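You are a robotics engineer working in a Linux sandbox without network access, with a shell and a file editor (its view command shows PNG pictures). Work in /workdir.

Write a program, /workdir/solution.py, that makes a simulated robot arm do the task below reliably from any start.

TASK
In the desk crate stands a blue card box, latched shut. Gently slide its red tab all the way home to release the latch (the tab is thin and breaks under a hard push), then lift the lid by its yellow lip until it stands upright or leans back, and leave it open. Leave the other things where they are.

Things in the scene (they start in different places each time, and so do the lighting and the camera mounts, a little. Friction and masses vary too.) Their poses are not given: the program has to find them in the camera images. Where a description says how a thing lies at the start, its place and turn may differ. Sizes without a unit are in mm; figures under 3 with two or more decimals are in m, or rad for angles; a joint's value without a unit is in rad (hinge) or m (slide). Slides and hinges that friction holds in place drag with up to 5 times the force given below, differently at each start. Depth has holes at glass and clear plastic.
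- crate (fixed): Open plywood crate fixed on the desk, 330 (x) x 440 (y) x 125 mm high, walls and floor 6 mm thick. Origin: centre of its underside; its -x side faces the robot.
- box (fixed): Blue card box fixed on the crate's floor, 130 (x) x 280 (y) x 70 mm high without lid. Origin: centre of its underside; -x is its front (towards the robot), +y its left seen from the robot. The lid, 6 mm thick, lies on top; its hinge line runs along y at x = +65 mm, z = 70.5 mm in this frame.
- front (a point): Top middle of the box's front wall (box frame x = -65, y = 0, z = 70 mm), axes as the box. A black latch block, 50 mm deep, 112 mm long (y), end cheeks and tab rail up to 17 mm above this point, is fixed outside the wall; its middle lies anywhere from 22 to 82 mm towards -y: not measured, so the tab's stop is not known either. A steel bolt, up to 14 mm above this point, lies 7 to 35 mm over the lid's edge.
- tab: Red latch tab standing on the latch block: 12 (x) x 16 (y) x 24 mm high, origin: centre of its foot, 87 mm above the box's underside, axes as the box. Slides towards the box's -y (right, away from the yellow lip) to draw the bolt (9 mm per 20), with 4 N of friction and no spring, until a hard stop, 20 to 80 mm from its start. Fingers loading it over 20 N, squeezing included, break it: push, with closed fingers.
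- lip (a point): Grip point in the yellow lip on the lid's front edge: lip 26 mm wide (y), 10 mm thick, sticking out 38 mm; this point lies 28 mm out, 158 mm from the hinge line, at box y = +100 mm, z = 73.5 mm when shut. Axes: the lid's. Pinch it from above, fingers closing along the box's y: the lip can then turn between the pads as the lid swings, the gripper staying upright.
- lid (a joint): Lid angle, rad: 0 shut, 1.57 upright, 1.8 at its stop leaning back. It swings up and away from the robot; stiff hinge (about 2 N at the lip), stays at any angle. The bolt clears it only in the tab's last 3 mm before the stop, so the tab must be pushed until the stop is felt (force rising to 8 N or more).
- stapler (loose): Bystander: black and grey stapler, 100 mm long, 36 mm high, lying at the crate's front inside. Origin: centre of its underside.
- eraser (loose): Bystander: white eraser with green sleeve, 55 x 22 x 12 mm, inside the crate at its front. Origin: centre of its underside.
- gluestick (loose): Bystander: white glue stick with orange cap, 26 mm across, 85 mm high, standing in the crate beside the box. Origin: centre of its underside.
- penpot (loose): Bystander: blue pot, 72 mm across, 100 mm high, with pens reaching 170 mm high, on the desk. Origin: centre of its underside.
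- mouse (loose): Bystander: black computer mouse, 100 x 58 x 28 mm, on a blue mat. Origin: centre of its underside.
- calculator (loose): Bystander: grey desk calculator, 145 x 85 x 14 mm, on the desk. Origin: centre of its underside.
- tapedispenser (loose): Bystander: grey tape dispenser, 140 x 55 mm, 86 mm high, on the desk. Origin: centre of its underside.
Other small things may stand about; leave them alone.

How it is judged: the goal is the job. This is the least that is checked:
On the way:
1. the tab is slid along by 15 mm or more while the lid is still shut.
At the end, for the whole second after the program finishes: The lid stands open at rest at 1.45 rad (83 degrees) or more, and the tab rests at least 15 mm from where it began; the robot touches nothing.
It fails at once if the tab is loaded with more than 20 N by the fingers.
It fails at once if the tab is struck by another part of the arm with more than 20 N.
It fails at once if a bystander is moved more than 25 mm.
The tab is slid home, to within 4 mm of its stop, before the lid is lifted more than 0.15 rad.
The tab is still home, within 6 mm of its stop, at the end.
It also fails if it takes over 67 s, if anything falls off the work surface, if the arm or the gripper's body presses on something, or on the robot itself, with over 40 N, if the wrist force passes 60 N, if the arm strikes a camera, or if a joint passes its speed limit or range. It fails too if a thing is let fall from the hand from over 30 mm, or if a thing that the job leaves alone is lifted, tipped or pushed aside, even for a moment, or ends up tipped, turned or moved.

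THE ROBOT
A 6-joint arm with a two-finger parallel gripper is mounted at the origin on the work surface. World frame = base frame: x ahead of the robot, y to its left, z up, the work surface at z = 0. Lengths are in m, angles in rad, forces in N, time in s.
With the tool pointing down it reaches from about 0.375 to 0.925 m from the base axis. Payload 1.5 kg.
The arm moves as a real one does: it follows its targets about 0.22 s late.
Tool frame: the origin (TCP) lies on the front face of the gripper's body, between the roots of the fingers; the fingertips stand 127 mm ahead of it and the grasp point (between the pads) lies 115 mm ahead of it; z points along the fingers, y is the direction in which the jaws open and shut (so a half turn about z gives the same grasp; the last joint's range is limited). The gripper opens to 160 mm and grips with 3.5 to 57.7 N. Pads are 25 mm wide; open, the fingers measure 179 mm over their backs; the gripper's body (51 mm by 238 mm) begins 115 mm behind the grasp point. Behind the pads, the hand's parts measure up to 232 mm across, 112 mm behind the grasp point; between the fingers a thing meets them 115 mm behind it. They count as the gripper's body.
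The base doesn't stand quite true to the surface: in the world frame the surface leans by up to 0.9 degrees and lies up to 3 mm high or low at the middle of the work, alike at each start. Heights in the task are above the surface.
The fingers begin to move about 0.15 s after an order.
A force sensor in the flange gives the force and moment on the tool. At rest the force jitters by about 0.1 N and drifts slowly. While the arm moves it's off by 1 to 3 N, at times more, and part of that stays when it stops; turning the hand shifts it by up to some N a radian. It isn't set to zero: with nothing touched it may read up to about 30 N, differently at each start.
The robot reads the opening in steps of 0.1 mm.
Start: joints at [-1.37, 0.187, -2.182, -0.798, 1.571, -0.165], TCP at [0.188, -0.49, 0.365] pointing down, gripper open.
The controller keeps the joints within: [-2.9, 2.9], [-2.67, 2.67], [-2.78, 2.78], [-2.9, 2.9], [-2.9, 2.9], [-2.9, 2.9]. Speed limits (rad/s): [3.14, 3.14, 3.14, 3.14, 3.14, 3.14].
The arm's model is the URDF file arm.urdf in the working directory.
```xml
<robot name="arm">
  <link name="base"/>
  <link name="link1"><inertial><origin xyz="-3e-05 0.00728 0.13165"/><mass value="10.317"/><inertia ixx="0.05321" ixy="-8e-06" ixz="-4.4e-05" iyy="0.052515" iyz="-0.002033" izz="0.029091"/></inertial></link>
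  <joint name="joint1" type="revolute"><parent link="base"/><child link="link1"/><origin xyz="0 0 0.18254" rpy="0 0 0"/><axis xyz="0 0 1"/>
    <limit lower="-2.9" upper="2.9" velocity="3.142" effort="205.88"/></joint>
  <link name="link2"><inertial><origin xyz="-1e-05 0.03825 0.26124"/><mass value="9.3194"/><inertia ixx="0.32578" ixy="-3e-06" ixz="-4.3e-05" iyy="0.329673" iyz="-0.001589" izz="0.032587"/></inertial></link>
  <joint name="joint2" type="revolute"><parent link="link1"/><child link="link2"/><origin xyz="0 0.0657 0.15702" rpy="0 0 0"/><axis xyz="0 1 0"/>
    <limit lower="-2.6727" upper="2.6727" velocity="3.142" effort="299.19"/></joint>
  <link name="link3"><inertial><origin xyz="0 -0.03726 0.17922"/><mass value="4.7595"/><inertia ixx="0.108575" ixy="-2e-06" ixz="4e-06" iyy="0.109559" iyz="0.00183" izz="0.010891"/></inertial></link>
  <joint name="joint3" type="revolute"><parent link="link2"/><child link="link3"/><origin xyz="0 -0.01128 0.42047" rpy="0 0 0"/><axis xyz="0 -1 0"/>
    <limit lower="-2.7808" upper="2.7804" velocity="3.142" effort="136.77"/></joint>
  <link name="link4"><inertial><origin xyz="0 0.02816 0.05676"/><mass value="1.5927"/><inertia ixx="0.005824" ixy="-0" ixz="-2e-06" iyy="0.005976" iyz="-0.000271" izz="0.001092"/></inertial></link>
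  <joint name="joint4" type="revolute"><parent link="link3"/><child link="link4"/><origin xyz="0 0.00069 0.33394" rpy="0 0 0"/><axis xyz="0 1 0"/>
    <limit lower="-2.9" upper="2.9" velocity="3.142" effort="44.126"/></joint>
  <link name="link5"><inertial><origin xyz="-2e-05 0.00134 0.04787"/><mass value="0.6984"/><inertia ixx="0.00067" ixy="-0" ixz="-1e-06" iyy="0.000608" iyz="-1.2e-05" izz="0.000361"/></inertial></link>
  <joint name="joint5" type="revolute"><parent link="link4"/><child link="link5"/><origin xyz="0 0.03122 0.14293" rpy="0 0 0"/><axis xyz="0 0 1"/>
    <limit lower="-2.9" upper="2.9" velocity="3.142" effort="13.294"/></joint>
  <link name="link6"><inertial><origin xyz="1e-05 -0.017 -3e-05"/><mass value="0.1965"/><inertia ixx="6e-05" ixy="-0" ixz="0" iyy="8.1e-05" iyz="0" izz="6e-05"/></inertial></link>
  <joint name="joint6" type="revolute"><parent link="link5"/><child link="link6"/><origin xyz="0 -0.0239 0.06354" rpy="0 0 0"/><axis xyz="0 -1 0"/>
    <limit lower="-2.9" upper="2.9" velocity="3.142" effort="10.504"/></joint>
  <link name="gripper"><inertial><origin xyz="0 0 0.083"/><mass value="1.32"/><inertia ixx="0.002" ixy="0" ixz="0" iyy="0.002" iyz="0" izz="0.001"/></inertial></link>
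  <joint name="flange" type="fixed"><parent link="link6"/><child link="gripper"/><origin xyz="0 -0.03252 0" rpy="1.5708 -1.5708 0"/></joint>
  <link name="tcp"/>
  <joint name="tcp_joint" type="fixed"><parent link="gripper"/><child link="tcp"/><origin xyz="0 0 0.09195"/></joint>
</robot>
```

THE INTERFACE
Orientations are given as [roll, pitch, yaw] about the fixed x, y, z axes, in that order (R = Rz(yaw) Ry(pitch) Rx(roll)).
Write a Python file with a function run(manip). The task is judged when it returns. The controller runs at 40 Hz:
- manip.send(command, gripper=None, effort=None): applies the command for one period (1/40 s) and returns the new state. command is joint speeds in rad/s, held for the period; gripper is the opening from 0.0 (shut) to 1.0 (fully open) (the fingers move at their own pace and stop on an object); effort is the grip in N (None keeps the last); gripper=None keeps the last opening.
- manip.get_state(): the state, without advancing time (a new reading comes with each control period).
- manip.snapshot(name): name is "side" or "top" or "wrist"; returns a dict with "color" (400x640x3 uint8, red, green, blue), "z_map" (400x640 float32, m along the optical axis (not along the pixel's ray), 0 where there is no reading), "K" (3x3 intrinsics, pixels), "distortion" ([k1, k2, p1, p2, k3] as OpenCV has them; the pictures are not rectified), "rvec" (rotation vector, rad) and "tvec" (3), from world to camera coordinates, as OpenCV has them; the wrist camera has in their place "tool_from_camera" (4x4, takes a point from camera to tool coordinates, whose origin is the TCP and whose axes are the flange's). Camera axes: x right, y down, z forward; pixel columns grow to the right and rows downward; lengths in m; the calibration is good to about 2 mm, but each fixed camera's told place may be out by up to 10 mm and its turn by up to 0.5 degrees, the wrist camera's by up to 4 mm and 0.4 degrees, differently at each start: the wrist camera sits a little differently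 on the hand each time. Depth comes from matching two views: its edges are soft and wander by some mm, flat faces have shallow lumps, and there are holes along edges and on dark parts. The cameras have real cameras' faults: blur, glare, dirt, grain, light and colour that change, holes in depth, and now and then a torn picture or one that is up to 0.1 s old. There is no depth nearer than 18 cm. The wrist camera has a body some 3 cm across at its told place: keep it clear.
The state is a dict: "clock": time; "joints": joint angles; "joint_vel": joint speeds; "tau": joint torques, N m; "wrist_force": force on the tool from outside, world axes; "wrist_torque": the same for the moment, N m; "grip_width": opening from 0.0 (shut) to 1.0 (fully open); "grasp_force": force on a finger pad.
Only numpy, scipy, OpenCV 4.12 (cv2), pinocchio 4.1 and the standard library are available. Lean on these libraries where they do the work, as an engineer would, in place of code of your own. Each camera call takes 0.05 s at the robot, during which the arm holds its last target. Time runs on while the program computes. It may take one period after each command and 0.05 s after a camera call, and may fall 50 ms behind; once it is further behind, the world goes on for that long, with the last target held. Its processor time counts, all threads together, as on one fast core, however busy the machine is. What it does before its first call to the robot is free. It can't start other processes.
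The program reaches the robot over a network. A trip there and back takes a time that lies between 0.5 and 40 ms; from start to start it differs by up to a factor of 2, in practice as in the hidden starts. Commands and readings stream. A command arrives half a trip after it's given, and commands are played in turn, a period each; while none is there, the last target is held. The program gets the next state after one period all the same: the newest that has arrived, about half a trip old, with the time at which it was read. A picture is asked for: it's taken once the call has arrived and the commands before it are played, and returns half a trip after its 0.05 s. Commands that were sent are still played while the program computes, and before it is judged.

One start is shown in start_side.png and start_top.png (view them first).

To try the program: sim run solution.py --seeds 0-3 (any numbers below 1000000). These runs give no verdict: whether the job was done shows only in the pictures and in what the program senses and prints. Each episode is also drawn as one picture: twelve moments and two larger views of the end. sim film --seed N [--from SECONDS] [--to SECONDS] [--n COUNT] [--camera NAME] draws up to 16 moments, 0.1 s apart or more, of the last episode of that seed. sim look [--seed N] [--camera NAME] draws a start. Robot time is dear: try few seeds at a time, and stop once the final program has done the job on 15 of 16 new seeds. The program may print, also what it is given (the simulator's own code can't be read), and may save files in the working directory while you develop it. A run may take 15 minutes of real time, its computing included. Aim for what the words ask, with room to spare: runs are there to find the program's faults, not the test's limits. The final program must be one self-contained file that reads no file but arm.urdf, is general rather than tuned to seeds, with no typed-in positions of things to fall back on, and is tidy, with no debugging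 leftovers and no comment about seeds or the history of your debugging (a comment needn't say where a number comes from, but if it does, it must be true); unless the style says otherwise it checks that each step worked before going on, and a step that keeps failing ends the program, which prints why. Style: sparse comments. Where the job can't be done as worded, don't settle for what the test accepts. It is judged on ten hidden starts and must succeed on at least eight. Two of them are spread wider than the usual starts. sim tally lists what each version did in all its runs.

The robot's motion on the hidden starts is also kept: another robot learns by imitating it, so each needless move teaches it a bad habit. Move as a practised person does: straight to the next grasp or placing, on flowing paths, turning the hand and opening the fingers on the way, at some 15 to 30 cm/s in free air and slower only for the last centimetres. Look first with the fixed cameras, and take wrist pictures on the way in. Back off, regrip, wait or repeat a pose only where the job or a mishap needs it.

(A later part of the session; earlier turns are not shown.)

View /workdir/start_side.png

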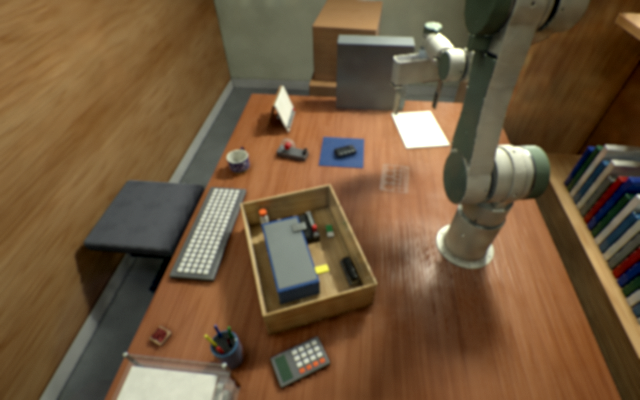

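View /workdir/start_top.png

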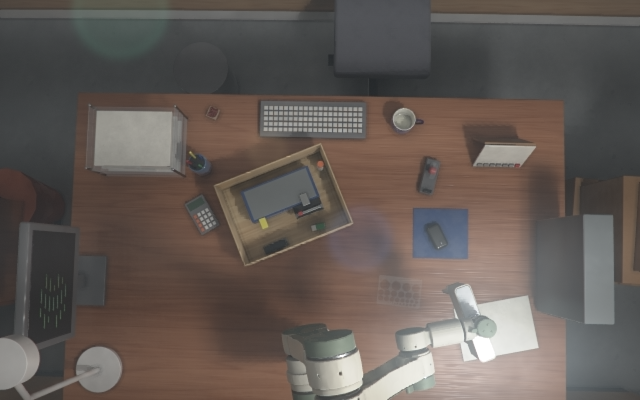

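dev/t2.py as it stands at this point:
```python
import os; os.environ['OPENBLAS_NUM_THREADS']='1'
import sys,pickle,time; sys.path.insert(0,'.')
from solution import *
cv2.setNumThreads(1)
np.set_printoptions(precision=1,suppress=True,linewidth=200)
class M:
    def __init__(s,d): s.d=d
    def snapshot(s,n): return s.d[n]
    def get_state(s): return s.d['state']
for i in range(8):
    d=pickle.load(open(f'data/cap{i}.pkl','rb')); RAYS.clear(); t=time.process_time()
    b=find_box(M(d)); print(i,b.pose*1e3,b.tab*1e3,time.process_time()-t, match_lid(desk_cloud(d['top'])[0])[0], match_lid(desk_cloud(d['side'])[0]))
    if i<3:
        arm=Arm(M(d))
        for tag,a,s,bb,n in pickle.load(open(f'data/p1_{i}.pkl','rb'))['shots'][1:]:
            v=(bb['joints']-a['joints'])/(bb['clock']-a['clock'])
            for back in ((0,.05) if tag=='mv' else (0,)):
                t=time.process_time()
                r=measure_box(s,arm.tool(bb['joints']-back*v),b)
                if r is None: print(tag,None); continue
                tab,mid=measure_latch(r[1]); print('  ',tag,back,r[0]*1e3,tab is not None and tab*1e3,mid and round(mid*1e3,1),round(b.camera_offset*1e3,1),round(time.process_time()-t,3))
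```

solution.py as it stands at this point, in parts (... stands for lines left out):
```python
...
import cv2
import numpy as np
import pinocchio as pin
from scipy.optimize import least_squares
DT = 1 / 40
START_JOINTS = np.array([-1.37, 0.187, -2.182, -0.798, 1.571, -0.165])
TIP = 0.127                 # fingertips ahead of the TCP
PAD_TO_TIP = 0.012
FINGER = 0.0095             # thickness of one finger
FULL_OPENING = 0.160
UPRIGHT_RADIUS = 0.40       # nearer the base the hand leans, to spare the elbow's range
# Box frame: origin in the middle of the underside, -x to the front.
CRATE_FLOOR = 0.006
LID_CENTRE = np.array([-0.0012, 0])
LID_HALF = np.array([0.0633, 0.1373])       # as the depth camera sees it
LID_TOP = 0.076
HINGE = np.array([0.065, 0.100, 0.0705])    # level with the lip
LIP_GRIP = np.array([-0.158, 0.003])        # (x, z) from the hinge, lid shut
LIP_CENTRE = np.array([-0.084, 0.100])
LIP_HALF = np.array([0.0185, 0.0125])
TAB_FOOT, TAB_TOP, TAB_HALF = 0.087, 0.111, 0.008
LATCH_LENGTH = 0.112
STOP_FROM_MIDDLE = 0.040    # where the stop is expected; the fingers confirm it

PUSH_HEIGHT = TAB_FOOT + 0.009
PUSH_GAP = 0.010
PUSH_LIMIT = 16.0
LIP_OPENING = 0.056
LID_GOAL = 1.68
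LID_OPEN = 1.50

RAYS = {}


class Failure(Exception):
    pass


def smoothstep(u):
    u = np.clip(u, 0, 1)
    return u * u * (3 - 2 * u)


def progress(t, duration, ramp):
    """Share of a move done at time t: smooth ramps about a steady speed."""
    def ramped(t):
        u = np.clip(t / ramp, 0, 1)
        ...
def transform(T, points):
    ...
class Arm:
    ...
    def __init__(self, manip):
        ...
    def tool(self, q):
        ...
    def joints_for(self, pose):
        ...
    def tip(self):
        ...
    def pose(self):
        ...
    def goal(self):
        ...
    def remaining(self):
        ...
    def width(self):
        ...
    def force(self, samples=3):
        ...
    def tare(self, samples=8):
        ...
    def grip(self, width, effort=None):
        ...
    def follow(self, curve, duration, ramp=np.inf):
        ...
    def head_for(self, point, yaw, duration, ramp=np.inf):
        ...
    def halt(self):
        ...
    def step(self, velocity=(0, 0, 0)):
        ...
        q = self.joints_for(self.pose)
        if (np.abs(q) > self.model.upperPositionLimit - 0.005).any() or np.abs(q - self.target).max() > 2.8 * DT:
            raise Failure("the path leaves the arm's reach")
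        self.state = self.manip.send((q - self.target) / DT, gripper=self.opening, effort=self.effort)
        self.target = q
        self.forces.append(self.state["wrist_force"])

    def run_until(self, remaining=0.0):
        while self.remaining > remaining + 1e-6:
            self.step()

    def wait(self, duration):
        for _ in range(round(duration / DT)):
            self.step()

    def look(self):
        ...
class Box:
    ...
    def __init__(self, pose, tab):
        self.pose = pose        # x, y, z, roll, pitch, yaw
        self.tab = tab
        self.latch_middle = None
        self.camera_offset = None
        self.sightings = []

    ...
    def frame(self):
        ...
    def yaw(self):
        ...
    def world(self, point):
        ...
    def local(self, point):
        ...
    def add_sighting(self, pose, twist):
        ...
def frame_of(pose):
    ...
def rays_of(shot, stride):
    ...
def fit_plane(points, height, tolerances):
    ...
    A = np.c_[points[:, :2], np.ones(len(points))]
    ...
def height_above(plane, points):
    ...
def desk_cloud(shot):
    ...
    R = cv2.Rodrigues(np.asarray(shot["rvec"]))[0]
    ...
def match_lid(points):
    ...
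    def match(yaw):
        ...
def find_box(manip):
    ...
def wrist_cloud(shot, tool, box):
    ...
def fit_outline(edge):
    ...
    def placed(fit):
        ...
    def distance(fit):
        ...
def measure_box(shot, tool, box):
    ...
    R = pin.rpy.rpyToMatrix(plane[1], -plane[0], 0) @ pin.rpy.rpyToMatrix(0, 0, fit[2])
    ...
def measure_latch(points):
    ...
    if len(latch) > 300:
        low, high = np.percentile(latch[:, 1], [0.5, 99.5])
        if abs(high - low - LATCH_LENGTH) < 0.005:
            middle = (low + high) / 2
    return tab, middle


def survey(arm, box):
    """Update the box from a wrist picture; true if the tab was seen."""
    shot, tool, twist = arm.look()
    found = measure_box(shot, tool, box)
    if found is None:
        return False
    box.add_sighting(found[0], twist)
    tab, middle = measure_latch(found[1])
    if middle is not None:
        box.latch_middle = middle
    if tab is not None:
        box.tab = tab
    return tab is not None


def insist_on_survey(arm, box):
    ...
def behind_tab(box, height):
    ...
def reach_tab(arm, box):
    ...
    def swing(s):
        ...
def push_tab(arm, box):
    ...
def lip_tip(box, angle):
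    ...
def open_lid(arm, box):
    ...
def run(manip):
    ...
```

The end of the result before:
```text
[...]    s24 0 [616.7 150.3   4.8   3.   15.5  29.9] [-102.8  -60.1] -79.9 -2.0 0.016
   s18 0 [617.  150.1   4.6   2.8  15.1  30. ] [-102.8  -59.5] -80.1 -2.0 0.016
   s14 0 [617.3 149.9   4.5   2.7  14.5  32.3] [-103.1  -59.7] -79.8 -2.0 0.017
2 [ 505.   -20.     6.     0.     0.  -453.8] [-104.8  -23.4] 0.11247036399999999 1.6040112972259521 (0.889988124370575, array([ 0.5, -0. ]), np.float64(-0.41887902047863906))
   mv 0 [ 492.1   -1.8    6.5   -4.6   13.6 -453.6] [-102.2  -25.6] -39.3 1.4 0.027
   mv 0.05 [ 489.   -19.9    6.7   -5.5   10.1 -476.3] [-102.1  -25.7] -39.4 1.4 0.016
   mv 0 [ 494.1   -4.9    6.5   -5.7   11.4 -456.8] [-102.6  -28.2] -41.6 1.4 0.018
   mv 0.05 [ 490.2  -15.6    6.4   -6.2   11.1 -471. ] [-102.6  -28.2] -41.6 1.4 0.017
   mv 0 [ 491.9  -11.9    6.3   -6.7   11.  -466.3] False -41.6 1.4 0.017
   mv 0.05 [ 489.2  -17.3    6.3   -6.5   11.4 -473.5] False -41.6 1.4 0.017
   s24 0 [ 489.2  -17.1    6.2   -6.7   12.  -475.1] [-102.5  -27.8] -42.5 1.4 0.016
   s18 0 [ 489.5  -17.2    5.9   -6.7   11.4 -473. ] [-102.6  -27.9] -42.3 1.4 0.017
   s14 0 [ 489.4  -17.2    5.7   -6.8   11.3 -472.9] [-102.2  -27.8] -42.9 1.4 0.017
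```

```bash
cd /workdir; cat > dev/wrap.py <<'E'


import pickle as _pk, time as _t, sys as _sys
_run=run
class _P:
    def __init__(s,m): s.m=m; s.log=[]; s.shots=[]; s.box=None
    def get_state(s): return s.m.get_state()
    def send(s,c,gripper=None,effort=None):
        st=s.m.send(c,gripper=gripper,effort=effort)
        f=_sys._getframe(1); names=[]
        while f:
            names.append(f.f_code.co_name)
            if 'box' in f.f_locals: s.box=f.f_locals['box']
            f=f.f_back
        s.log.append((np.array(c),gripper,st,[n for n in names if n not in('step','wait','run_until')][0])); return st
    def snapshot(s,n):
        a=s.m.get_state(); r=s.m.snapshot(n); s.shots.append((n,a,r,s.m.get_state(),len(s.log))); return r
def run(manip):
    p=_P(manip)
    try: _run(p)
    finally:
        fn='data/r_%d.pkl'%(_t.time()*1e4%1e10)
        _pk.dump(dict(log=p.log,shots=p.shots,box=dict(vars(p.box)) if p.box else None),open(fn,'wb')); print('LOG',fn)
E
cat > dev/go.sh <<'E'
#!/bin/bash
cd /workdir; cat ${2:-solution.py} dev/wrap.py > dev/logged.py; sim run dev/logged.py --seeds $1 > dev/out.txt; cat dev/out.txt
awk '/^seed [0-9]+:/{s=$2; sub(":","",s)} /LOG/{print "mv "$2" data/s"s".pkl"}' dev/out.txt | sh
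E
chmod +x dev/go.sh
cat > dev/show.py <<'E'
import os; os.environ['OPENBLAS_NUM_THREADS']='1'
import sys,pickle; sys.path.insert(0,'.')
from solution import *
np.set_printoptions(precision=1,suppress=True,linewidth=200,floatmode='fixed',formatter={'float':lambda v:'%7.1f'%v})
class M:
    def get_state(s): return d['log'][0][2]
d=pickle.load(open(f'data/s{sys.argv[1]}.pkl','rb')); arm=Arm(M()); B=np.linalg.inv(frame_of(d['box']['pose']))
t0,t1,k=map(float,sys.argv[2:5]); q=START_JOINTS.copy(); z=d['log'][0][2]['wrist_force']
print({k:v for k,v in d['box'].items() if k!='sightings'}); 
for w,p in d['box']['sightings']: print(p*1e3)
print([(s[0],round(s[3]['clock'],2)) for s in d['shots']])
for i,(c,g,st,ph) in enumerate(d['log']):
    q=q+c*DT
    if t0<=st['clock']<=t1 and i%k==0:
        tip=lambda q:transform(B@arm.tool(q),np.array([0,0,TIP]))*1e3
        print('%6.3f %-10s'%(st['clock'],ph[:10]),tip(q),tip(st['joints']),B[:3,:3]@(st['wrist_force']-z),'%5.1f %4.1f'%(st['grip_width']*160,st['grasp_force']))
E
dev/go.sh 1; python3 dev/show.py 1 2.5 20 3
```

```text
seed 1: ran (16.42 s, 0.12 s of it while the program computed)
  peaks (forces smoothed over 0.04 s; joint_speed as a share of its limit): {'wrist_N': 20.23, 'joint_speed': 0.2}
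  printed:
    push [0.61679378 0.14990844 0.00563933 0.00365318 0.01444641 0.02923988] [-0.10255152 -0.06002192] -0.0800364727317539 -0.0021106994234194915 -0.04252192418072265 -0.10253647273175391
    LOG data/r_2216723088.pkl
seed 1 drawn, picture: /workdir/pics/film_12_1.png
1 run
{'pose': array([    0.6,     0.1,     0.0,     0.0,     0.0,     0.0]), 'tab': array([   -0.1,    -0.1]), 'latch_middle': np.float64(-0.0800364727317539), 'camera_offset': np.float64(-0.0021106994234194915)}
[  616.9   149.2     5.7     3.7    14.2    28.2]
[  616.8   149.8     4.9     3.6    14.8    29.8]
[('top', 0.05), ('wrist', 3.02), ('wrist', 3.73), ('wrist', 15.12)]
 2.517 reach_tab  [ -101.0  -184.9   231.8] [ -110.6  -244.3   232.4] [    1.7     4.7     2.1]   0.4  0.0
 2.592 reach_tab  [  -99.2  -163.3   231.7] [ -106.3  -222.9   232.4] [    2.3     6.0     0.1]   0.4  0.0
 2.667 reach_tab  [  -98.3  -141.5   231.6] [ -102.9  -201.4   232.4] [    2.0     4.9     1.9]   0.4  0.0
 2.742 reach_tab  [  -98.2  -119.7   231.6] [ -100.4  -179.8   232.3] [    1.4     3.8     2.2]   0.4  0.0
 2.817 reach_tab  [  -99.1   -98.0   231.5] [  -98.8  -158.1   232.3] [    1.0     4.2     1.7]   0.4  0.0
 2.892 reach_tab  [ -100.8   -76.8   231.4] [  -98.1  -136.3   232.2] [    1.3     5.6     0.6]   0.4  0.0
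 2.967 reach_tab  [ -103.1   -57.6   231.3] [  -98.2  -114.6   232.2] [    0.7     5.2     0.4]   0.4  0.0
 3.092 reach_tab  [ -105.6   -41.7   230.9] [ -100.3   -81.5   232.0] [    1.2     6.8    -1.5]   0.4  0.0
 3.167 reach_tab  [ -107.6   -30.0   228.8] [ -101.9   -66.7   231.9] [    1.6     5.0     0.5]   0.4  0.0
 3.242 reach_tab  [ -108.8   -22.7   224.0] [ -103.6   -52.5   231.5] [    1.4     6.3    -1.2]   0.4  0.0
 3.317 reach_tab  [ -109.0   -19.7   215.9] [ -104.3   -40.3   230.8] [    1.3     6.1     0.5]   0.4  0.0
 3.392 reach_tab  [ -108.4   -20.0   204.6] [ -105.2   -31.2   227.5] [    1.8     5.4     1.3]   0.4  0.0
 3.467 reach_tab  [ -107.2   -22.2   190.9] [ -106.3   -25.8   220.5] [    1.6     6.0     1.4]   0.4  0.0
 3.542 reach_tab  [ -105.8   -24.8   176.0] [ -106.5   -23.4   211.0] [    0.3     5.6    -0.5]   0.4  0.0
 3.617 reach_tab  [ -104.6   -27.3   161.7] [ -105.7   -23.1   199.5] [    2.2     5.1    -0.3]   0.4  0.0
 3.750 reach_tab  [ -103.5   -29.5   149.5] [ -104.7   -24.7   175.5] [    3.9     5.6    -0.3]   0.4  0.0
 3.825 reach_tab  [ -102.6   -31.1   139.7] [ -105.1   -26.2   163.7] [    1.4     4.9    -1.6]   0.4  0.0
 3.900 reach_tab  [ -102.2   -32.1   131.3] [ -103.2   -27.5   155.5] [    0.9     5.4     0.6]   0.4  0.0
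 3.975 reach_tab  [ -102.0   -32.6   123.5] [ -102.2   -28.8   146.8] [    0.7     5.5    -0.9]   0.4  0.0
 4.050 reach_tab  [ -102.1   -32.6   116.0] [ -101.7   -29.9   138.0] [    1.8     5.9     0.3]   0.4  0.0
 4.125 reach_tab  [ -102.3   -32.6   108.6] [ -101.4   -30.7   129.8] [    1.5     4.5     0.3]   0.4  0.0
 4.200 reach_tab  [ -102.4   -32.6   102.3] [ -101.1   -31.1   122.0] [    1.5     4.4     0.4]   0.4  0.0
 4.275 reach_tab  [ -102.5   -32.5    98.2] [ -101.2   -31.3   114.5] [    2.4     5.3     0.1]   0.4  0.0
 4.350 reach_tab  [ -102.5   -32.5    96.3] [ -101.5   -31.4   107.7] [    1.6     5.3     0.5]   0.4  0.0
 4.425 reach_tab  [ -102.6   -32.5    96.0] [ -101.9   -31.7   102.5] [    1.6     4.0     0.4]   0.4  0.0
 4.500 push_tab   [ -102.6   -32.5    96.0] [ -102.2   -31.9    99.4] [    2.0     5.2     0.6]   0.4  0.0
 4.575 push_tab   [ -102.6   -32.5    96.0] [ -102.0   -32.2    98.0] [    2.5     5.0     0.3]   0.4  0.0
 4.650 push_tab   [ -102.6   -32.6    96.0] [ -101.8   -32.3    97.6] [    1.8     4.5     0.7]   0.4  0.0
 4.725 push_tab   [ -102.6   -33.8    96.0] [ -101.7   -32.5    97.3] [    1.8     5.1     0.5]   0.4  0.0
 4.800 push_tab   [ -102.6   -35.9    96.0] [ -101.8   -32.8    97.1] [    2.0     5.7     0.7]   0.4  0.0
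 4.875 push_tab   [ -102.6   -38.1    96.0] [ -101.9   -33.7    96.8] [    2.0     5.4     0.9]   0.4  0.0
 4.950 push_tab   [ -102.6   -40.4    96.0] [ -102.0   -35.2    96.6] [    1.6     4.7     0.3]   0.4  0.0
 5.025 push_tab   [ -102.6   -42.6    96.0] [ -102.1   -37.1    96.5] [    1.7     5.0     0.4]   0.4  0.0
 5.100 push_tab   [ -102.6   -44.9    96.0] [ -102.2   -39.2    96.3] [    1.9     5.9    -0.1]   0.4  0.0
 5.175 push_tab   [ -102.6   -47.1    96.0] [ -102.2   -41.3    96.2] [    1.6     5.2     0.6]   0.4  0.0
 5.250 push_tab   [ -102.6   -49.4    96.0] [ -102.3   -42.6    96.0] [    1.0     8.9     0.9]   0.4  1.0
 5.325 push_tab   [ -102.6   -51.6    96.0] [ -102.3   -43.5    96.0] [    0.2    10.0     3.3]   0.4  2.1
 5.400 push_tab   [ -102.6   -53.9    96.0] [ -102.2   -46.3    96.0] [   -0.3     8.8     4.1]   0.4  2.1
 5.475 push_tab   [ -102.6   -56.1    96.0] [ -102.2   -48.8    96.0] [   -0.2     9.4     3.8]   0.4  2.1
 5.550 push_tab   [ -102.6   -58.4    96.0] [ -102.2   -51.5    96.0] [    0.7     9.4     3.9]   0.4  2.1
 5.625 push_tab   [ -102.6   -60.6    96.0] [ -102.3   -54.0    96.0] [   -0.1     9.8     3.5]   0.4  2.1
 5.700 push_tab   [ -102.6   -62.9    96.0] [ -102.3   -56.4    96.0] [    0.3     9.3     3.0]   0.4  2.1
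 5.775 push_tab   [ -102.6   -65.1    96.0] [ -102.3   -58.8    96.0] [    0.2     9.9     3.4]   0.4  2.1
 5.850 push_tab   [ -102.6   -67.4    96.0] [ -102.3   -61.2    96.1] [    0.5     9.4     3.2]   0.4  2.1
 5.925 push_tab   [ -102.6   -69.6    96.0] [ -102.3   -63.5    96.1] [    0.0    10.0     2.7]   0.4  2.1
 6.000 push_tab   [ -102.6   -71.9    96.0] [ -102.3   -65.8    96.1] [   -0.8     8.8     3.7]   0.4  2.1
 6.075 push_tab   [ -102.6   -74.1    96.0] [ -102.3   -68.1    96.1] [    0.7     9.1     4.2]   0.4  2.1
 6.150 push_tab   [ -102.6   -76.4    96.0] [ -102.3   -70.3    96.1] [    0.3     9.8     3.5]   0.4  2.1
 6.225 push_tab   [ -102.6   -78.6    96.0] [ -102.3   -72.6    96.1] [    0.1    10.2     4.0]   0.4  2.1
 6.300 push_tab   [ -102.6   -80.9    96.0] [ -102.3   -74.9    96.1] [    0.1     9.6     3.6]   0.4  2.1
 6.375 push_tab   [ -102.6   -83.1    96.0] [ -102.3   -77.1    96.2] [   -0.8     9.9     4.2]   0.4  2.1
 6.450 push_tab   [ -102.6   -85.4    96.0] [ -102.3   -79.3    96.1] [    0.3     9.5     4.1]   0.4  2.1
 6.525 push_tab   [ -102.6   -87.6    96.0] [ -102.3   -81.6    96.1] [    0.7     8.9     4.3]   0.4  2.1
 6.600 push_tab   [ -102.6   -89.9    96.0] [ -102.3   -83.9    96.1] [    0.4     9.8     4.1]   0.4  2.1
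 6.675 push_tab   [ -102.6   -92.1    96.0] [ -102.3   -86.1    96.1] [   -0.0     9.3     4.4]   0.4  2.1
 6.750 push_tab   [ -102.6   -94.4    96.0] [ -102.3   -88.4    96.1] [    0.3     9.5     4.7]   0.4  2.1
 6.825 push_tab   [ -102.6   -96.3    96.0] [ -102.3   -90.6    96.1] [    0.0     9.9     4.3]   0.4  2.1
 6.900 push_tab   [ -102.6   -97.7    96.0] [ -102.3   -92.8    96.1] [    0.2     9.5     4.0]   0.4  2.1
 6.975 push_tab   [ -102.6   -98.8    96.0] [ -102.3   -94.8    96.1] [   -0.1     9.7     4.6]   0.4  2.1
 7.050 push_tab   [ -102.6   -99.7    96.0] [ -102.3   -96.5    96.1] [    1.2     9.0     3.6]   0.4  2.1
 7.125 push_tab   [ -102.6  -100.3    96.0] [ -102.3   -97.8    96.1] [    0.2     9.5     4.9]   0.4  2.1
 7.200 push_tab   [ -102.6  -100.8    96.0] [ -102.3   -98.9    96.1] [   -0.1     9.1     4.2]   0.4  2.1
 7.275 push_tab   [ -102.6  -101.2    96.0] [ -102.3   -99.8    96.1] [    0.3     8.7     4.1]   0.4  2.1
 7.350 push_tab   [ -102.6  -101.6    96.0] [ -102.3  -100.4    96.1] [   -0.1     8.8     4.3]   0.4  2.1
 7.425 push_tab   [ -102.6  -102.0    96.0] [ -102.3  -101.0    96.1] [   -0.1     9.0     4.3]   0.4  2.1
 7.500 push_tab   [ -102.6  -102.4    96.0] [ -102.3  -101.4    96.1] [    0.1     9.4     4.8]   0.4  2.1
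 7.575 push_tab   [ -102.6  -102.7    96.0] [ -102.3  -101.8    96.1] [    0.2     9.2     4.5]   0.4  2.1
 7.650 push_tab   [ -102.6  -103.1    96.0] [ -102.3  -102.3    96.1] [    0.4     9.1     4.4]   0.4  2.1
 7.725 push_tab   [ -102.6  -103.5    96.0] [ -102.3  -102.6    96.1] [    0.7     9.2     4.4]   0.4  2.1
 7.800 push_tab   [ -102.6  -103.9    96.0] [ -102.3  -102.9    96.1] [    0.3     9.3     5.2]   0.4  2.3
 7.875 push_tab   [ -102.6  -104.2    96.0] [ -102.3  -102.9    96.1] [    0.5    10.3     5.0]   0.4  2.5
 7.950 push_tab   [ -102.6  -104.6    96.0] [ -102.3  -102.9    96.1] [    0.2    10.8     5.6]   0.4  2.9
 8.025 push_tab   [ -102.6  -105.0    96.0] [ -102.3  -102.9    96.1] [   -0.4    11.8     5.9]   0.4  3.2
 8.100 push_tab   [ -102.6  -105.4    96.0] [ -102.3  -103.0    96.2] [   -0.4    12.0     6.6]   0.4  3.5
 8.175 push_tab   [ -102.6  -105.7    96.0] [ -102.3  -103.0    96.2] [   -0.6    13.0     7.0]   0.4  3.8
 8.250 push_tab   [ -102.6  -106.1    96.0] [ -102.3  -103.0    96.2] [   -0.9    13.2     7.0]   0.4  4.1
 8.325 push_tab   [ -102.6  -106.5    96.0] [ -102.3  -103.0    96.2] [   -1.0    14.1     7.6]   0.4  4.4
 8.400 push_tab   [ -102.6  -106.9    96.0] [ -102.3  -103.0    96.2] [   -1.0    14.5     8.0]   0.4  4.7
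 8.475 push_tab   [ -102.6  -107.2    96.0] [ -102.2  -103.0    96.2] [   -1.4    15.0     8.0]   0.4  5.0
 8.550 push_tab   [ -102.6  -107.6    96.0] [ -102.3  -103.0    96.2] [   -1.7    15.9     8.8]   0.4  5.3
 8.625 push_tab   [ -102.6  -108.0    96.0] [ -102.3  -103.0    96.2] [   -1.6    16.0     9.0]   0.4  5.6
 8.700 push_tab   [ -102.6  -108.4    96.0] [ -102.2  -103.0    96.2] [   -2.5    17.0     9.3]   0.4  6.0
 8.775 push_tab   [ -102.6  -108.7    96.0] [ -102.2  -103.0    96.2] [   -2.7    17.5     9.2]   0.4  6.3
 8.850 push_tab   [ -102.6  -109.1    96.0] [ -102.2  -103.0    96.2] [   -2.6    18.2     9.8]   0.4  6.6
 8.925 open_lid   [ -102.5  -109.1    96.0] [ -102.2  -103.0    96.2] [   -3.4    18.7    10.3]   0.4  6.9
 9.000 open_lid   [ -102.5  -107.5    96.0] [ -102.2  -103.1    96.3] [   -3.2    19.0    10.8]   0.4  7.1
 9.075 open_lid   [ -102.3  -102.8    96.2] [ -102.2  -103.0    96.2] [   -3.3    18.9    10.3]   0.4  7.0
 9.150 open_lid   [ -101.9   -93.7    96.4] [ -102.2  -103.0    96.2] [   -1.5    16.9     9.0]   0.4  6.1
 9.225 open_lid   [ -101.3   -79.8    96.8] [ -102.3  -103.0    96.2] [    3.3    10.3     1.9]   0.4  2.7
 9.300 open_lid   [ -100.5   -61.2    97.3] [ -102.7  -100.7    96.1] [    1.9     3.3     0.4]   0.4  0.0
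 9.375 open_lid   [  -99.5   -38.6    97.9] [ -101.9   -88.7    96.4] [    0.7     2.9    -0.2]   0.4  0.0
 9.450 open_lid   [  -98.4   -13.3    98.5] [ -100.6   -73.5    97.1] [    1.2     4.5     0.2]   8.6  0.0
 9.525 open_lid   [  -97.2    12.8    99.2] [  -99.5   -54.4    97.6] [    0.6     4.2    -0.5]  22.5  0.0
 9.600 open_lid   [  -96.1    37.4    99.8] [  -98.2   -32.4    98.1] [    1.2     5.4     0.9]  37.4  0.0
 9.675 open_lid   [  -95.2    58.8   100.4] [  -96.9    -8.7    98.6] [    2.7     4.8    -0.5]  51.0  0.0
 9.750 open_lid   [  -94.5    75.8   100.9] [  -95.7    14.9    99.2] [    1.7     5.5     1.5]  55.0  0.0
 9.825 open_lid   [  -93.9    88.1   101.0] [  -94.8    37.0    99.8] [    2.9     6.0     1.2]  55.7  0.0
 9.900 open_lid   [  -93.6    95.7    99.1] [  -94.2    56.1   100.2] [    1.5     5.5     0.1]  56.0  0.0
 9.975 open_lid   [  -93.3    99.2    93.6] [  -93.6    71.4   100.4] [    1.3     6.3    -0.1]  56.0  0.0
10.050 open_lid   [  -93.2   100.0    84.8] [  -93.0    82.8    99.3] [    3.2     6.5     2.4]  56.0  0.0
10.125 open_lid   [  -93.0   100.0    75.0] [  -92.9    90.0    95.1] [    2.1     5.7     2.0]  56.0  0.0
10.200 open_lid   [  -92.9   100.0    67.1] [  -92.9    94.0    88.4] [    2.2     5.7     1.9]  56.0  0.0
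10.275 open_lid   [  -92.8   100.0    62.7] [  -93.2    95.9    80.0] [    2.2     4.1     0.7]  56.0  0.0
10.350 open_lid   [  -92.8   100.0    61.5] [  -93.7    96.8    72.0] [    2.0     4.5     0.3]  56.0  0.0
10.425 open_lid   [  -92.8   100.0    61.5] [  -93.9    97.5    66.5] [    1.7     5.2     0.1]  56.0  0.0
10.500 open_lid   [  -92.8   100.0    61.5] [  -93.4    98.2    63.8] [    2.2     5.3     0.1]  56.0  0.0
10.575 open_lid   [  -92.8   100.0    61.5] [  -92.7    98.8    63.0] [    1.6     5.2     0.1]  56.0  0.0
10.650 open_lid   [  -92.8   100.0    61.5] [  -92.3    99.3    62.8] [    1.9     5.2     0.4]  56.0  0.0
10.725 open_lid   [  -92.8   100.0    61.5] [  -92.2    99.5    62.7] [    1.8     4.8    -0.1]  56.0  0.0
10.800 open_lid   [  -92.8   100.0    61.5] [  -92.2    99.7    62.5] [    1.6     5.0     0.3]  47.7  0.0
10.875 open_lid   [  -92.8   100.0    61.5] [  -92.2    99.8    62.3] [    1.9     5.2     0.3]  34.0  0.0
10.950 open_lid   [  -92.8   100.0    61.5] [  -92.3    99.3    62.1] [    1.1     3.7     1.9]  25.8 30.0
11.025 open_lid   [  -92.8   100.0    61.5] [  -92.2    99.4    62.1] [    0.4     3.3     2.9]  25.8 30.0
11.100 open_lid   [  -92.8   100.0    61.5] [  -92.2    99.4    62.1] [   -0.8     3.0     4.6]  25.8 30.0
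11.175 open_lid   [  -92.8   100.0    61.5] [  -92.2    99.4    62.0] [   -1.1     2.7     5.1]  25.8 30.0
11.250 open_lid   [  -92.8   100.0    61.6] [  -92.2    99.4    62.0] [   -1.5     2.6     6.0]  25.8 30.0
11.325 open_lid   [  -92.8   100.0    62.4] [  -92.2    99.4    62.0] [   -1.1     2.1     5.9]  25.8 30.0
11.400 open_lid   [  -92.8   100.0    64.2] [  -92.2    99.4    62.0] [   -1.4     2.3     6.1]  25.8 30.0
11.475 open_lid   [  -92.6   100.0    67.5] [  -92.3    99.3    62.1] [    2.1     2.7     0.6]  25.8 30.0
11.550 open_lid   [  -92.2   100.0    72.5] [  -92.3    99.3    62.9] [    7.0     4.0    -4.2]  25.8 30.0
11.625 open_lid   [  -91.5   100.0    79.1] [  -92.3    99.2    65.4] [    8.1     3.8    -6.7]  25.8 30.0
11.700 open_lid   [  -90.2   100.0    87.1] [  -92.2    99.3    69.3] [    7.4     3.6    -7.1]  25.8 30.0
11.775 open_lid   [  -88.3   100.0    96.3] [  -91.9    99.3    74.5] [    8.0     3.9    -7.0]  25.8 30.0
11.850 open_lid   [  -85.5   100.0   106.2] [  -91.2    99.3    81.1] [    7.0     2.7    -5.7]  25.8 30.0
11.925 open_lid   [  -82.0   100.0   116.0] [  -90.1    99.4    88.8] [    7.1     2.6    -6.2]  25.8 30.0
12.000 open_lid   [  -77.9   100.0   125.7] [  -88.3    99.5    97.3] [    6.8     1.4    -7.7]  25.8 30.0
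12.075 open_lid   [  -73.1   100.0   135.0] [  -86.0    99.5   106.2] [    5.3     3.1    -8.0]  25.8 30.0
12.150 open_lid   [  -67.7   100.0   144.0] [  -83.0    99.6   115.1] [    3.2     2.7    -7.3]  25.8 30.0
12.225 open_lid   [  -61.8   100.0   152.6] [  -79.5    99.6   123.9] [    1.0     3.3    -4.7]  25.8 30.0
12.300 open_lid   [  -55.3   100.0   160.8] [  -75.3    99.7   132.5] [    0.2     2.3    -4.4]  25.8 30.0
12.375 open_lid   [  -48.2   100.0   168.6] [  -70.7    99.7   140.7] [   -3.3     1.2    -4.2]  25.8 30.0
12.450 open_lid   [  -40.7   100.0   175.8] [  -65.4    99.8   148.7] [   -5.9     1.4    -0.9]  25.8 30.0
12.525 open_lid   [  -32.7   100.0   182.6] [  -59.5    99.9   156.4] [  -10.3     0.6     2.6]  25.8 30.0
12.600 open_lid   [  -24.2   100.0   188.8] [  -52.8    99.9   163.9] [  -13.5     0.3     6.3]  25.8 30.0
12.675 open_lid   [  -15.4   100.0   194.5] [  -45.0   100.0   171.5] [  -15.2    -0.4    10.7]  25.8 30.0
12.750 open_lid   [   -6.2   100.0   199.5] [  -36.1   100.0   179.0] [  -15.0    -2.2    10.2]  25.8 30.0
12.825 open_lid   [    3.3   100.0   203.9] [  -26.5    99.9   186.4] [   -9.7    -0.5     7.4]  25.8 30.0
12.900 open_lid   [   13.1   100.0   207.7] [  -16.9    99.9   192.6] [   -7.9    -0.3     8.4]  25.8 30.0
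12.975 open_lid   [   23.1   100.0   210.8] [   -7.1    99.9   198.1] [   -8.6    -0.9    10.0]  25.8 30.0
13.050 open_lid   [   33.3   100.0   213.3] [    2.9    99.9   202.9] [   -9.1    -0.2    10.1]  25.8 30.0
13.125 open_lid   [   43.5   100.0   215.0] [   13.2    99.9   207.0] [   -7.0     0.4    10.7]  25.8 30.0
13.200 open_lid   [   53.5   100.0   216.1] [   23.7    99.8   210.4] [   -7.0    -0.5    11.1]  25.8 30.0
13.275 open_lid   [   62.5   100.0   216.5] [   34.2    99.8   213.1] [   -5.1     0.2    10.2]  25.8 30.0
13.350 open_lid   [   70.2   100.0   216.5] [   44.4    99.7   215.0] [   -4.1    -0.6    10.2]  25.8 30.0
13.425 open_lid   [   76.3   100.0   216.1] [   54.0    99.7   216.2] [   -3.8    -0.7     9.8]  25.8 30.0
13.500 open_lid   [   80.6   100.0   215.8] [   62.5    99.6   216.8] [   -4.2     0.1    10.9]  25.8 30.0
13.575 open_lid   [   83.4   100.0   215.5] [   69.6    99.6   217.0] [   -3.4    -0.4    10.8]  25.8 30.0
13.650 open_lid   [   84.9   100.0   215.3] [   75.3    99.6   216.9] [   -1.8     0.2    10.4]  25.8 30.0
13.725 open_lid   [   85.3   100.0   215.2] [   79.3    99.6   216.7] [   -2.4     0.4    10.1]  25.8 30.0
13.800 open_lid   [   85.4   100.0   215.2] [   82.0    99.5   216.6] [   -1.7    -0.1    10.3]  25.8 30.0
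13.875 open_lid   [   85.4   100.0   215.2] [   83.6    99.5   216.4] [   -1.8     0.1    10.5]  25.8 30.0
13.950 open_lid   [   85.4   100.0   215.2] [   84.4    99.5   216.4] [   -2.7     0.4    10.4]  25.8 30.0
14.025 open_lid   [   85.4   100.0   215.2] [   84.8    99.5   216.4] [   -2.1    -0.1    10.0]  25.8 30.0
14.100 open_lid   [   85.4   100.0   215.2] [   85.0    99.5   216.3] [   -2.9     0.6    10.5]  25.8 30.0
14.175 open_lid   [   85.4   100.0   215.2] [   84.5   101.1   215.4] [    2.9     6.0     2.3]  30.2  0.0
14.250 open_lid   [   85.4   100.0   215.2] [   82.6   101.7   212.7] [    1.1     5.7    -0.2]  43.0  0.0
14.325 open_lid   [   85.4   100.0   215.4] [   83.6   100.6   213.2] [    1.6     4.5     0.5]  53.1  0.0
14.400 open_lid   [   85.3   100.0   218.1] [   84.1   101.0   213.9] [    1.4     5.4     0.4]  55.4  0.0
14.475 open_lid   [   85.2   100.0   225.1] [   84.5   100.8   214.3] [    1.5     5.6    -0.3]  55.8  0.0
14.550 open_lid   [   85.1   100.0   236.1] [   83.9   100.1   215.5] [    1.4     5.4    -1.3]  56.0  0.0
14.625 open_lid   [   84.9   100.1   248.4] [   83.8    99.9   220.5] [    1.9     5.7    -1.1]  56.0  0.0
14.700 open_lid   [   84.8   100.1   258.2] [   84.5    99.9   230.0] [    2.7     4.9    -0.8]  56.0  0.0
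14.775 open_lid   [   84.7   100.1   263.7] [   85.7   100.2   241.8] [    2.8     5.0    -0.4]  56.0  0.0
14.850 open_lid   [   84.7   100.1   265.2] [   86.5   100.4   252.5] [    1.6     5.4     2.2]  56.0  0.0
14.925 open_lid   [   84.7   100.1   265.2] [   86.5   100.4   259.6] [    1.4     4.7     1.3]  56.0  0.0
15.000 open_lid   [   84.7   100.1   265.2] [   85.8   100.3   262.5] [    2.2     4.3     1.0]  56.0  0.0
15.075 open_lid   [   84.7   100.1   265.2] [   84.9   100.0   263.0] [    2.1     5.0     0.1]  56.0  0.0
```

View /workdir/pics/film_12_1.png

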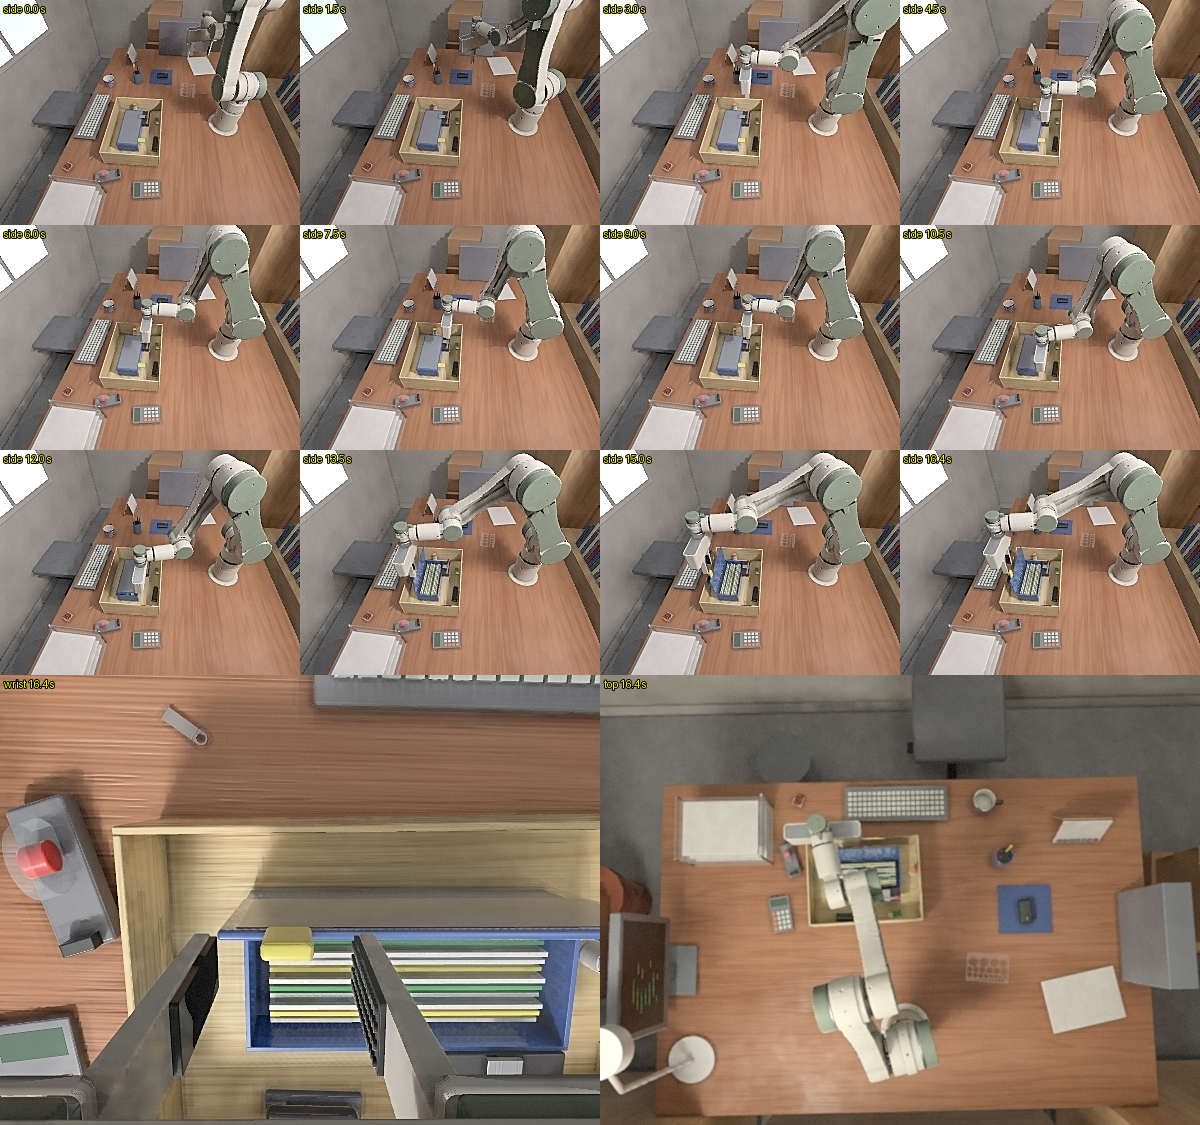

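```bash
cd /workdir; python3 - <<'E'
s=open('solution.py').read()
s=s[:s.index("def survey(arm, box):")]+'''def measure_lid_angle(arm, box):
    """The lid's angle from the strip of it behind the lip."""
    for _ in range(LOOKS):
        shot, tool, _ = arm.look()
        depth, points, _ = wrist_cloud(shot, tool, box)
        x, y, z = (points[depth > 0] - HINGE).T
        radius, angle = np.hypot(x, z), np.arctan2(z, -x)
        strip = (np.abs(y) < 0.012) & (radius > 0.07) & (radius < 0.17) & (angle > 0) & (angle < 2)
        if strip.sum() > 30:
            return max(np.median(angle[strip] - (LID_TOP - HINGE[2]) / radius[strip]), 0)
        arm.wait(0.1)
    raise Failure("the wrist camera does not show the lid's angle")


def survey(arm, box, need_tab):
    """Update the box from the wrist camera without stopping the arm."""
    for _ in range(LOOKS):
        shot, tool, twist = arm.look()
        found = measure_box(shot, tool, box)
        if found is not None:
            box.add_sighting(found[0], twist)
            tab, middle = measure_latch(found[1])
            if middle is not None:
                box.latch_middle = middle
            if tab is not None:
                box.tab, box.tab_measured = tab, True
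            if box.tab_measured or not need_tab:
                return
        arm.wait(0.15)
    raise Mishap("the wrist camera does not show the lid and the tab")


def give_way(force, axes):
    """Velocity that relieves the force along the given axes (columns)."""
    along = force @ axes
    return axes @ (YIELD * (along - np.clip(along, -1, 1)))


def behind_tab(box, height):
    return box.world([box.tab[0], box.tab[1] + REACH_OF_PUSH + PUSH_GAP, height])


def swing_to_box(arm, box):
    """Set off round the base to above the tab; returns as the box comes into view."""
    start, end = arm.goal, behind_tab(box, TAB_TOP)
    radii = np.hypot(*start[:2]), np.hypot(*end[:2])
    bearings = np.arctan2(start[1], start[0]), np.arctan2(end[1], end[0])
    turn = box.yaw - start[3]

    def swing(s):
        radius, bearing = np.interp(s, (0, 1), radii), np.interp(s, (0, 1), bearings)
        return np.r_[radius * np.array([np.cos(bearing), np.sin(bearing)]) - start[:2], 0, turn * smoothstep(s / 0.9)]

    length = np.hypot(np.mean(radii) * np.ptp(bearings), np.ptp(radii))
    arm.grip(0, GRIP)
    arm.follow(swing, length / 0.29 + 0.6, ramp=0.6)
    arm.run_until(0.45, limit=30)


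def lower_beside_tab(arm, box):
    survey(arm, box, need_tab=False)
    arm.head_for(behind_tab(box, TAB_TOP + 0.02), box.yaw, 1.0)
    arm.run_until(0.35, limit=30)
    survey(arm, box, need_tab=True)
    arm.tare()
    arm.head_for(behind_tab(box, PUSH_HEIGHT), box.yaw, 0.7)
    arm.run_until(0.1, limit=10)


def push_tab(arm, box):
    """Push until the stop is felt: the load rises above the drag and the fingers stall."""
    forward, across = -box.frame[:3, 1], box.frame[:3, [0, 2]]
    contact = box.tab[1] + REACH_OF_PUSH
    if box.latch_middle is None:
        earliest, latest = contact - 0.017, contact - 0.090
    else:
        stop = box.latch_middle - STOP_FROM_MIDDLE + REACH_OF_PUSH
        earliest, latest = stop + 0.004, stop - 0.008
    speed, strayed, track, sliding = 0, np.zeros(3), [], []
    for _ in range(round(15 / DT)):
        y = box.local(arm.tip)[1]
        track.append(y)
        if y > contact + 0.004 and arm.state["grasp_force"] < 0.2:
            arm.tare()
        force = arm.force()
        load = -force @ forward
        stalled = len(track) > 6 and track[-7] - y < 0.4 * CREEP * 6 * DT
        if y < contact - 0.003 and not stalled:
            sliding.append(load)
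        drag = np.median(sliding[-40:]) if sliding else 0
        overloaded = np.linalg.norm(force) > PUSH_LIMIT
        if y < earliest and stalled and (load > max(STOP_FORCE, drag + 2) or overloaded):
            return
        if overloaded:
            raise Mishap("the tab resists too much")
        if y < latest:
            raise Mishap("the tab's stop was not felt")
        speed = min(np.clip((y - earliest) / 0.45, CREEP, PUSH_SPEED), speed + 0.15 * DT)
        relief = give_way(force, across) * (np.linalg.norm(strayed) < 0.005)
        strayed += relief * DT
        arm.step(speed * forward + relief)
    raise Mishap("the tab does not move")


def release_latch(arm, box):
    for _ in range(TRIES):
        try:
            lower_beside_tab(arm, box)
            push_tab(arm, box)
            return
        except Mishap as mishap:
            print("Tab:", mishap)
            arm.halt()
            here = box.local(arm.tip)
            arm.head_for(box.world(here + [0, 0.005, 0.002]), box.yaw, 0.2)
            arm.run_until(0.05)
            arm.head_for(box.world([here[0] - 0.01, here[1] + 0.01, LOOK_HEIGHT]), box.yaw, 0.9)
            arm.run_until()
            box.tab_measured = False
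    raise Failure("the tab could not be slid home")


def lip_tip(box, angle):
    """Where the fingertips are when the pads hold the lip at this lid angle."""
    x, z = LIP_GRIP
    c, s = np.cos(angle), np.sin(angle)
    return box.world(HINGE + [c * x + s * z, 0, c * z - s * x]) - [0, 0, PAD_TO_TIP]


def pinch_lip(arm, box, angle):
    grip = lip_tip(box, angle)
    above = grip + [0, 0, 0.042]
    distance = np.linalg.norm(above - arm.goal[:3])
    arm.head_for(above, box.yaw, 0.45 + distance / 0.27, ramp=0.45)
    # The fingers open only once they are clear of the tab.
    start = arm.pose[:3]
    while arm.remaining > 0.3 and np.linalg.norm(arm.pose[:3] - start) < 0.04:
        arm.step()
    arm.grip(LIP_OPENING)
    arm.run_until(0.3, limit=30)
    arm.head_for(grip, box.yaw, 0.6)
    arm.run_until(limit=12)
    arm.grip(0, GRIP)
    arm.wait(0.2)
    arm.tare(4)
    for _ in range(round(1 / DT)):
        arm.step(give_way(arm.force(), box.frame[:3, [1]]))
        if arm.state["grasp_force"] > 0.7 * GRIP and holds_lip(arm):
            return
    raise Mishap("the fingers missed the lip")


def holds_lip(arm):
    return abs(arm.width - LIP_WIDTH) < 0.005


def swing_lid(arm, box, angle):
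    start, sweep = lip_tip(box, angle), LID_GOAL - angle
    hinge, side = box.world(HINGE), box.frame[:3, 1]
    arm.follow(lambda s: np.r_[lip_tip(box, angle + s * sweep) - start, 0], 0.6 + sweep / 0.9, ramp=0.6)
    while arm.remaining > 0:
        outward = arm.tip + [0, 0, PAD_TO_TIP] - hinge
        arm.step(give_way(arm.force(), np.c_[outward / np.linalg.norm(outward), side]))
        if np.linalg.norm(arm.force()) > 35:
            raise Mishap("the lid resists too much")
        if not holds_lip(arm):
            raise Mishap("the lip slipped from the fingers")
    arm.wait(0.1)


def let_go(arm, box):
    arm.grip(LIP_OPENING)
    arm.wait(0.2)
    arm.head_for(arm.goal[:3] + [0, 0, 0.06], box.yaw, 0.6)
    arm.run_until()
    arm.wait(0.15)


def open_lid(arm, box):
    angle = 0
    for _ in range(TRIES):
        try:
            pinch_lip(arm, box, angle)
            swing_lid(arm, box, angle)
        except Mishap as mishap:
            print("Lid:", mishap)
            arm.halt()
            arm.head_for(arm.tip, box.yaw, 0.2)
        let_go(arm, box)
        angle = measure_lid_angle(arm, box)
        if angle > LID_OPEN:
            return angle
    raise Failure(f"the lid stays at {angle:.2f} rad")


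def run(manip):
    cv2.setNumThreads(1)
    arm = Arm(manip)
    try:
        box = find_box(manip)
        swing_to_box(arm, box)
        release_latch(arm, box)
        print(f"Done: tab home, lid open at {open_lid(arm, box):.2f} rad")
    except Failure as failure:
        print("Stopped:", failure)
'''
s=s.replace('''class Failure(Exception):
    pass
''','''class Failure(Exception):
    """Ends the program."""


class Mishap(Failure):
    """A failure after which the step may be tried again."""
''')
s=s.replace('''PUSH_HEIGHT = TAB_FOOT + 0.009
PUSH_GAP = 0.010
PUSH_LIMIT = 16.0
LIP_OPENING = 0.056
LID_GOAL = 1.68
LID_OPEN = 1.50
''','''LOOK_HEIGHT = 0.20
PUSH_HEIGHT = TAB_FOOT + 0.009
REACH_OF_PUSH = TAB_HALF + FINGER           # from the hand's middle to the tab's, touching
PUSH_GAP = 0.010
PUSH_SPEED, CREEP = 0.04, 0.008
STOP_FORCE, PUSH_LIMIT = 8.5, 17.0
YIELD = 0.0007              # m/s per N
GRIP = 25
LIP_OPENING = 0.056
LID_GOAL, LID_OPEN = 1.68, 1.52
TRIES, LOOKS = 3, 6
''')
s=s.replace("LIP_CENTRE =","LIP_WIDTH = 0.026\nLIP_CENTRE =")
s=s.replace('''    def run_until(self, remaining=0.0):
        while self.remaining > remaining + 1e-6:
            self.step()
''','''    def run_until(self, remaining=0.0, limit=np.inf):
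        while self.remaining > remaining + 1e-6:
            self.step()
            if np.linalg.norm(self.force()) > limit:
                raise Mishap("the hand ran into something")
''')
s=s.replace("        self.tab = tab\n","        self.tab = tab\n        self.tab_measured = False\n")
open('solution.py','w').write(s)
E
cat > dev/sum.py <<'E'
import os; os.environ['OPENBLAS_NUM_THREADS']='1'
import sys,pickle; sys.path.insert(0,'.')
from solution import *
np.set_printoptions(precision=1,suppress=True,linewidth=200)
class M:
    def get_state(s): return d['log'][0][2]
for sd in sys.argv[1:]:
    d=pickle.load(open(f'data/s{sd}.pkl','rb')); arm=Arm(M()); b=d['box']; B=np.linalg.inv(frame_of(b['pose'])); L=d['log']
    ph=np.array([l[3] for l in L]); t=np.array([l[2]['clock'] for l in L]); Q=np.array([l[2]['joints'] for l in L])
    F=np.array([l[2]['wrist_force'] for l in L])@B[:3,:3].T; G=np.array([l[2]['grasp_force'] for l in L])
    F=np.array([F[max(0,i-1):i+1].mean(0) for i in range(len(F))])
    P=np.array([transform(B@arm.tool(q),np.array([0,0,TIP])) for q in Q])*1e3
    ip=np.flatnonzero(ph=='push_tab'); isw=np.flatnonzero(ph=='swing_lid')
    if not len(ip) or not len(isw): print(sd,'incomplete'); continue
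    c=ip[G[ip]>.2][0]; z=F[c-8:c-1].mean(0); w=np.arange(c,ip[-1]+14); sl=np.arange(c+6,ip[-1]-14)
    stop=(b['latch_middle'] or np.nan)*1e3-40+17.5
    pre=np.flatnonzero(ph=='pinch_lip'); pre=pre[(G[pre]<.1)][-6:]; z2=F[pre].mean(0); pre_end=np.arange(pre[-1],isw[0])
    print(f"s{sd} box {b['pose'][:2].round(3)*1e3} yaw {np.degrees(b['pose'][5]):.0f} q3 {Q[:,2].min():.2f} shots {len(d['shots'])} dSight {(b['sightings'][0][1]-b['sightings'][-1][1])[:3]*1e3} | contact err {P[c,1]-b['tab'][1]*1e3-17.5:.1f} travel {P[c,1]-P[w,1].min():.0f} stop err {P[w,1].min()-stop:.1f} z {P[w,2].min():.0f}-{P[ip[-1],2]:.0f} drag {2*np.median(G[sl]):.1f} pk2G {2*G[w].max():.1f} pkF {np.linalg.norm(F[w]-z,axis=1).max():.1f} | grip at {P[isw[0]]} swingF {np.linalg.norm(F[isw]-z2,axis=1).max():.0f} T {t[-1]:.1f}")
E
dev/go.sh 2-5; python3 dev/sum.py 2 3 4 5
```

```text
seed 2: ran (13.16 s, 0.12 s of it while the program computed)
  peaks (forces smoothed over 0.04 s; joint_speed as a share of its limit): {'wrist_N': 18.23, 'joint_speed': 0.28}
  printed:
    Done: tab home, lid open at 1.59 rad
    LOG data/r_2218027466.pkl
seed 3: ran (12.99 s, 0.13 s of it while the program computed)
  peaks (forces smoothed over 0.04 s; joint_speed as a share of its limit): {'wrist_N': 25.01, 'joint_speed': 0.28}
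  printed:
    Done: tab home, lid open at 1.58 rad
    LOG data/r_2218021755.pkl
seed 4: ran (13.58 s, 0.12 s of it while the program computed)
  peaks (forces smoothed over 0.04 s; joint_speed as a share of its limit): {'wrist_N': 11.63, 'joint_speed': 0.21}
  printed:
    Done: tab home, lid open at 1.65 rad
    LOG data/r_2218028649.pkl
seed 5: ran (13.91 s, 0.12 s of it while the program computed)
  peaks (forces smoothed over 0.04 s; joint_speed as a share of its limit): {'wrist_N': 11.69, 'joint_speed': 0.22}
  printed:
    Done: tab home, lid open at 1.63 rad
    LOG data/r_2218027909.pkl
seed 2 drawn, picture: /workdir/pics/film_16_2.png
seed 3 drawn, picture: /workdir/pics/film_16_3.png
seed 4 drawn, picture: /workdir/pics/film_16_4.png
seed 5 drawn, picture: /workdir/pics/film_16_5.png
4 run
s2 box [490. -17.] yaw -27 q3 -2.67 shots 4 dSight [0.2 1.8 0.4] | contact err -0.2 travel 54 stop err 0.5 z 96-97 drag 4.2 pk2G 10.5 pkF 10.1 | grip at [-92.2 100.3  62.6] swingF 19 T 11.8
s3 box [520. -60.] yaw -17 q3 -2.64 shots 4 dSight [ 0.  -0.8  0.9] | contact err -0.2 travel 54 stop err -0.9 z 97-97 drag 4.2 pk2G 11.0 pkF 12.1 | grip at [-91.9  99.5  62.7] swingF 26 T 11.6
s4 box [613.  68.] yaw -14 q3 -2.40 shots 4 dSight [-0.6 -0.5  2.4] | contact err -0.4 travel 54 stop err 0.2 z 96-97 drag 4.1 pk2G 10.5 pkF 10.8 | grip at [-92.1  99.8  62.7] swingF 13 T 12.2
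s5 box [556. 161.] yaw -1 q3 -2.48 shots 4 dSight [ 0.1 -0.3  2.1] | contact err -0.9 travel 54 stop err -0.1 z 96-97 drag 4.2 pk2G 11.1 pkF 10.8 | grip at [-92.2  99.6  62.7] swingF 12 T 12.6
```

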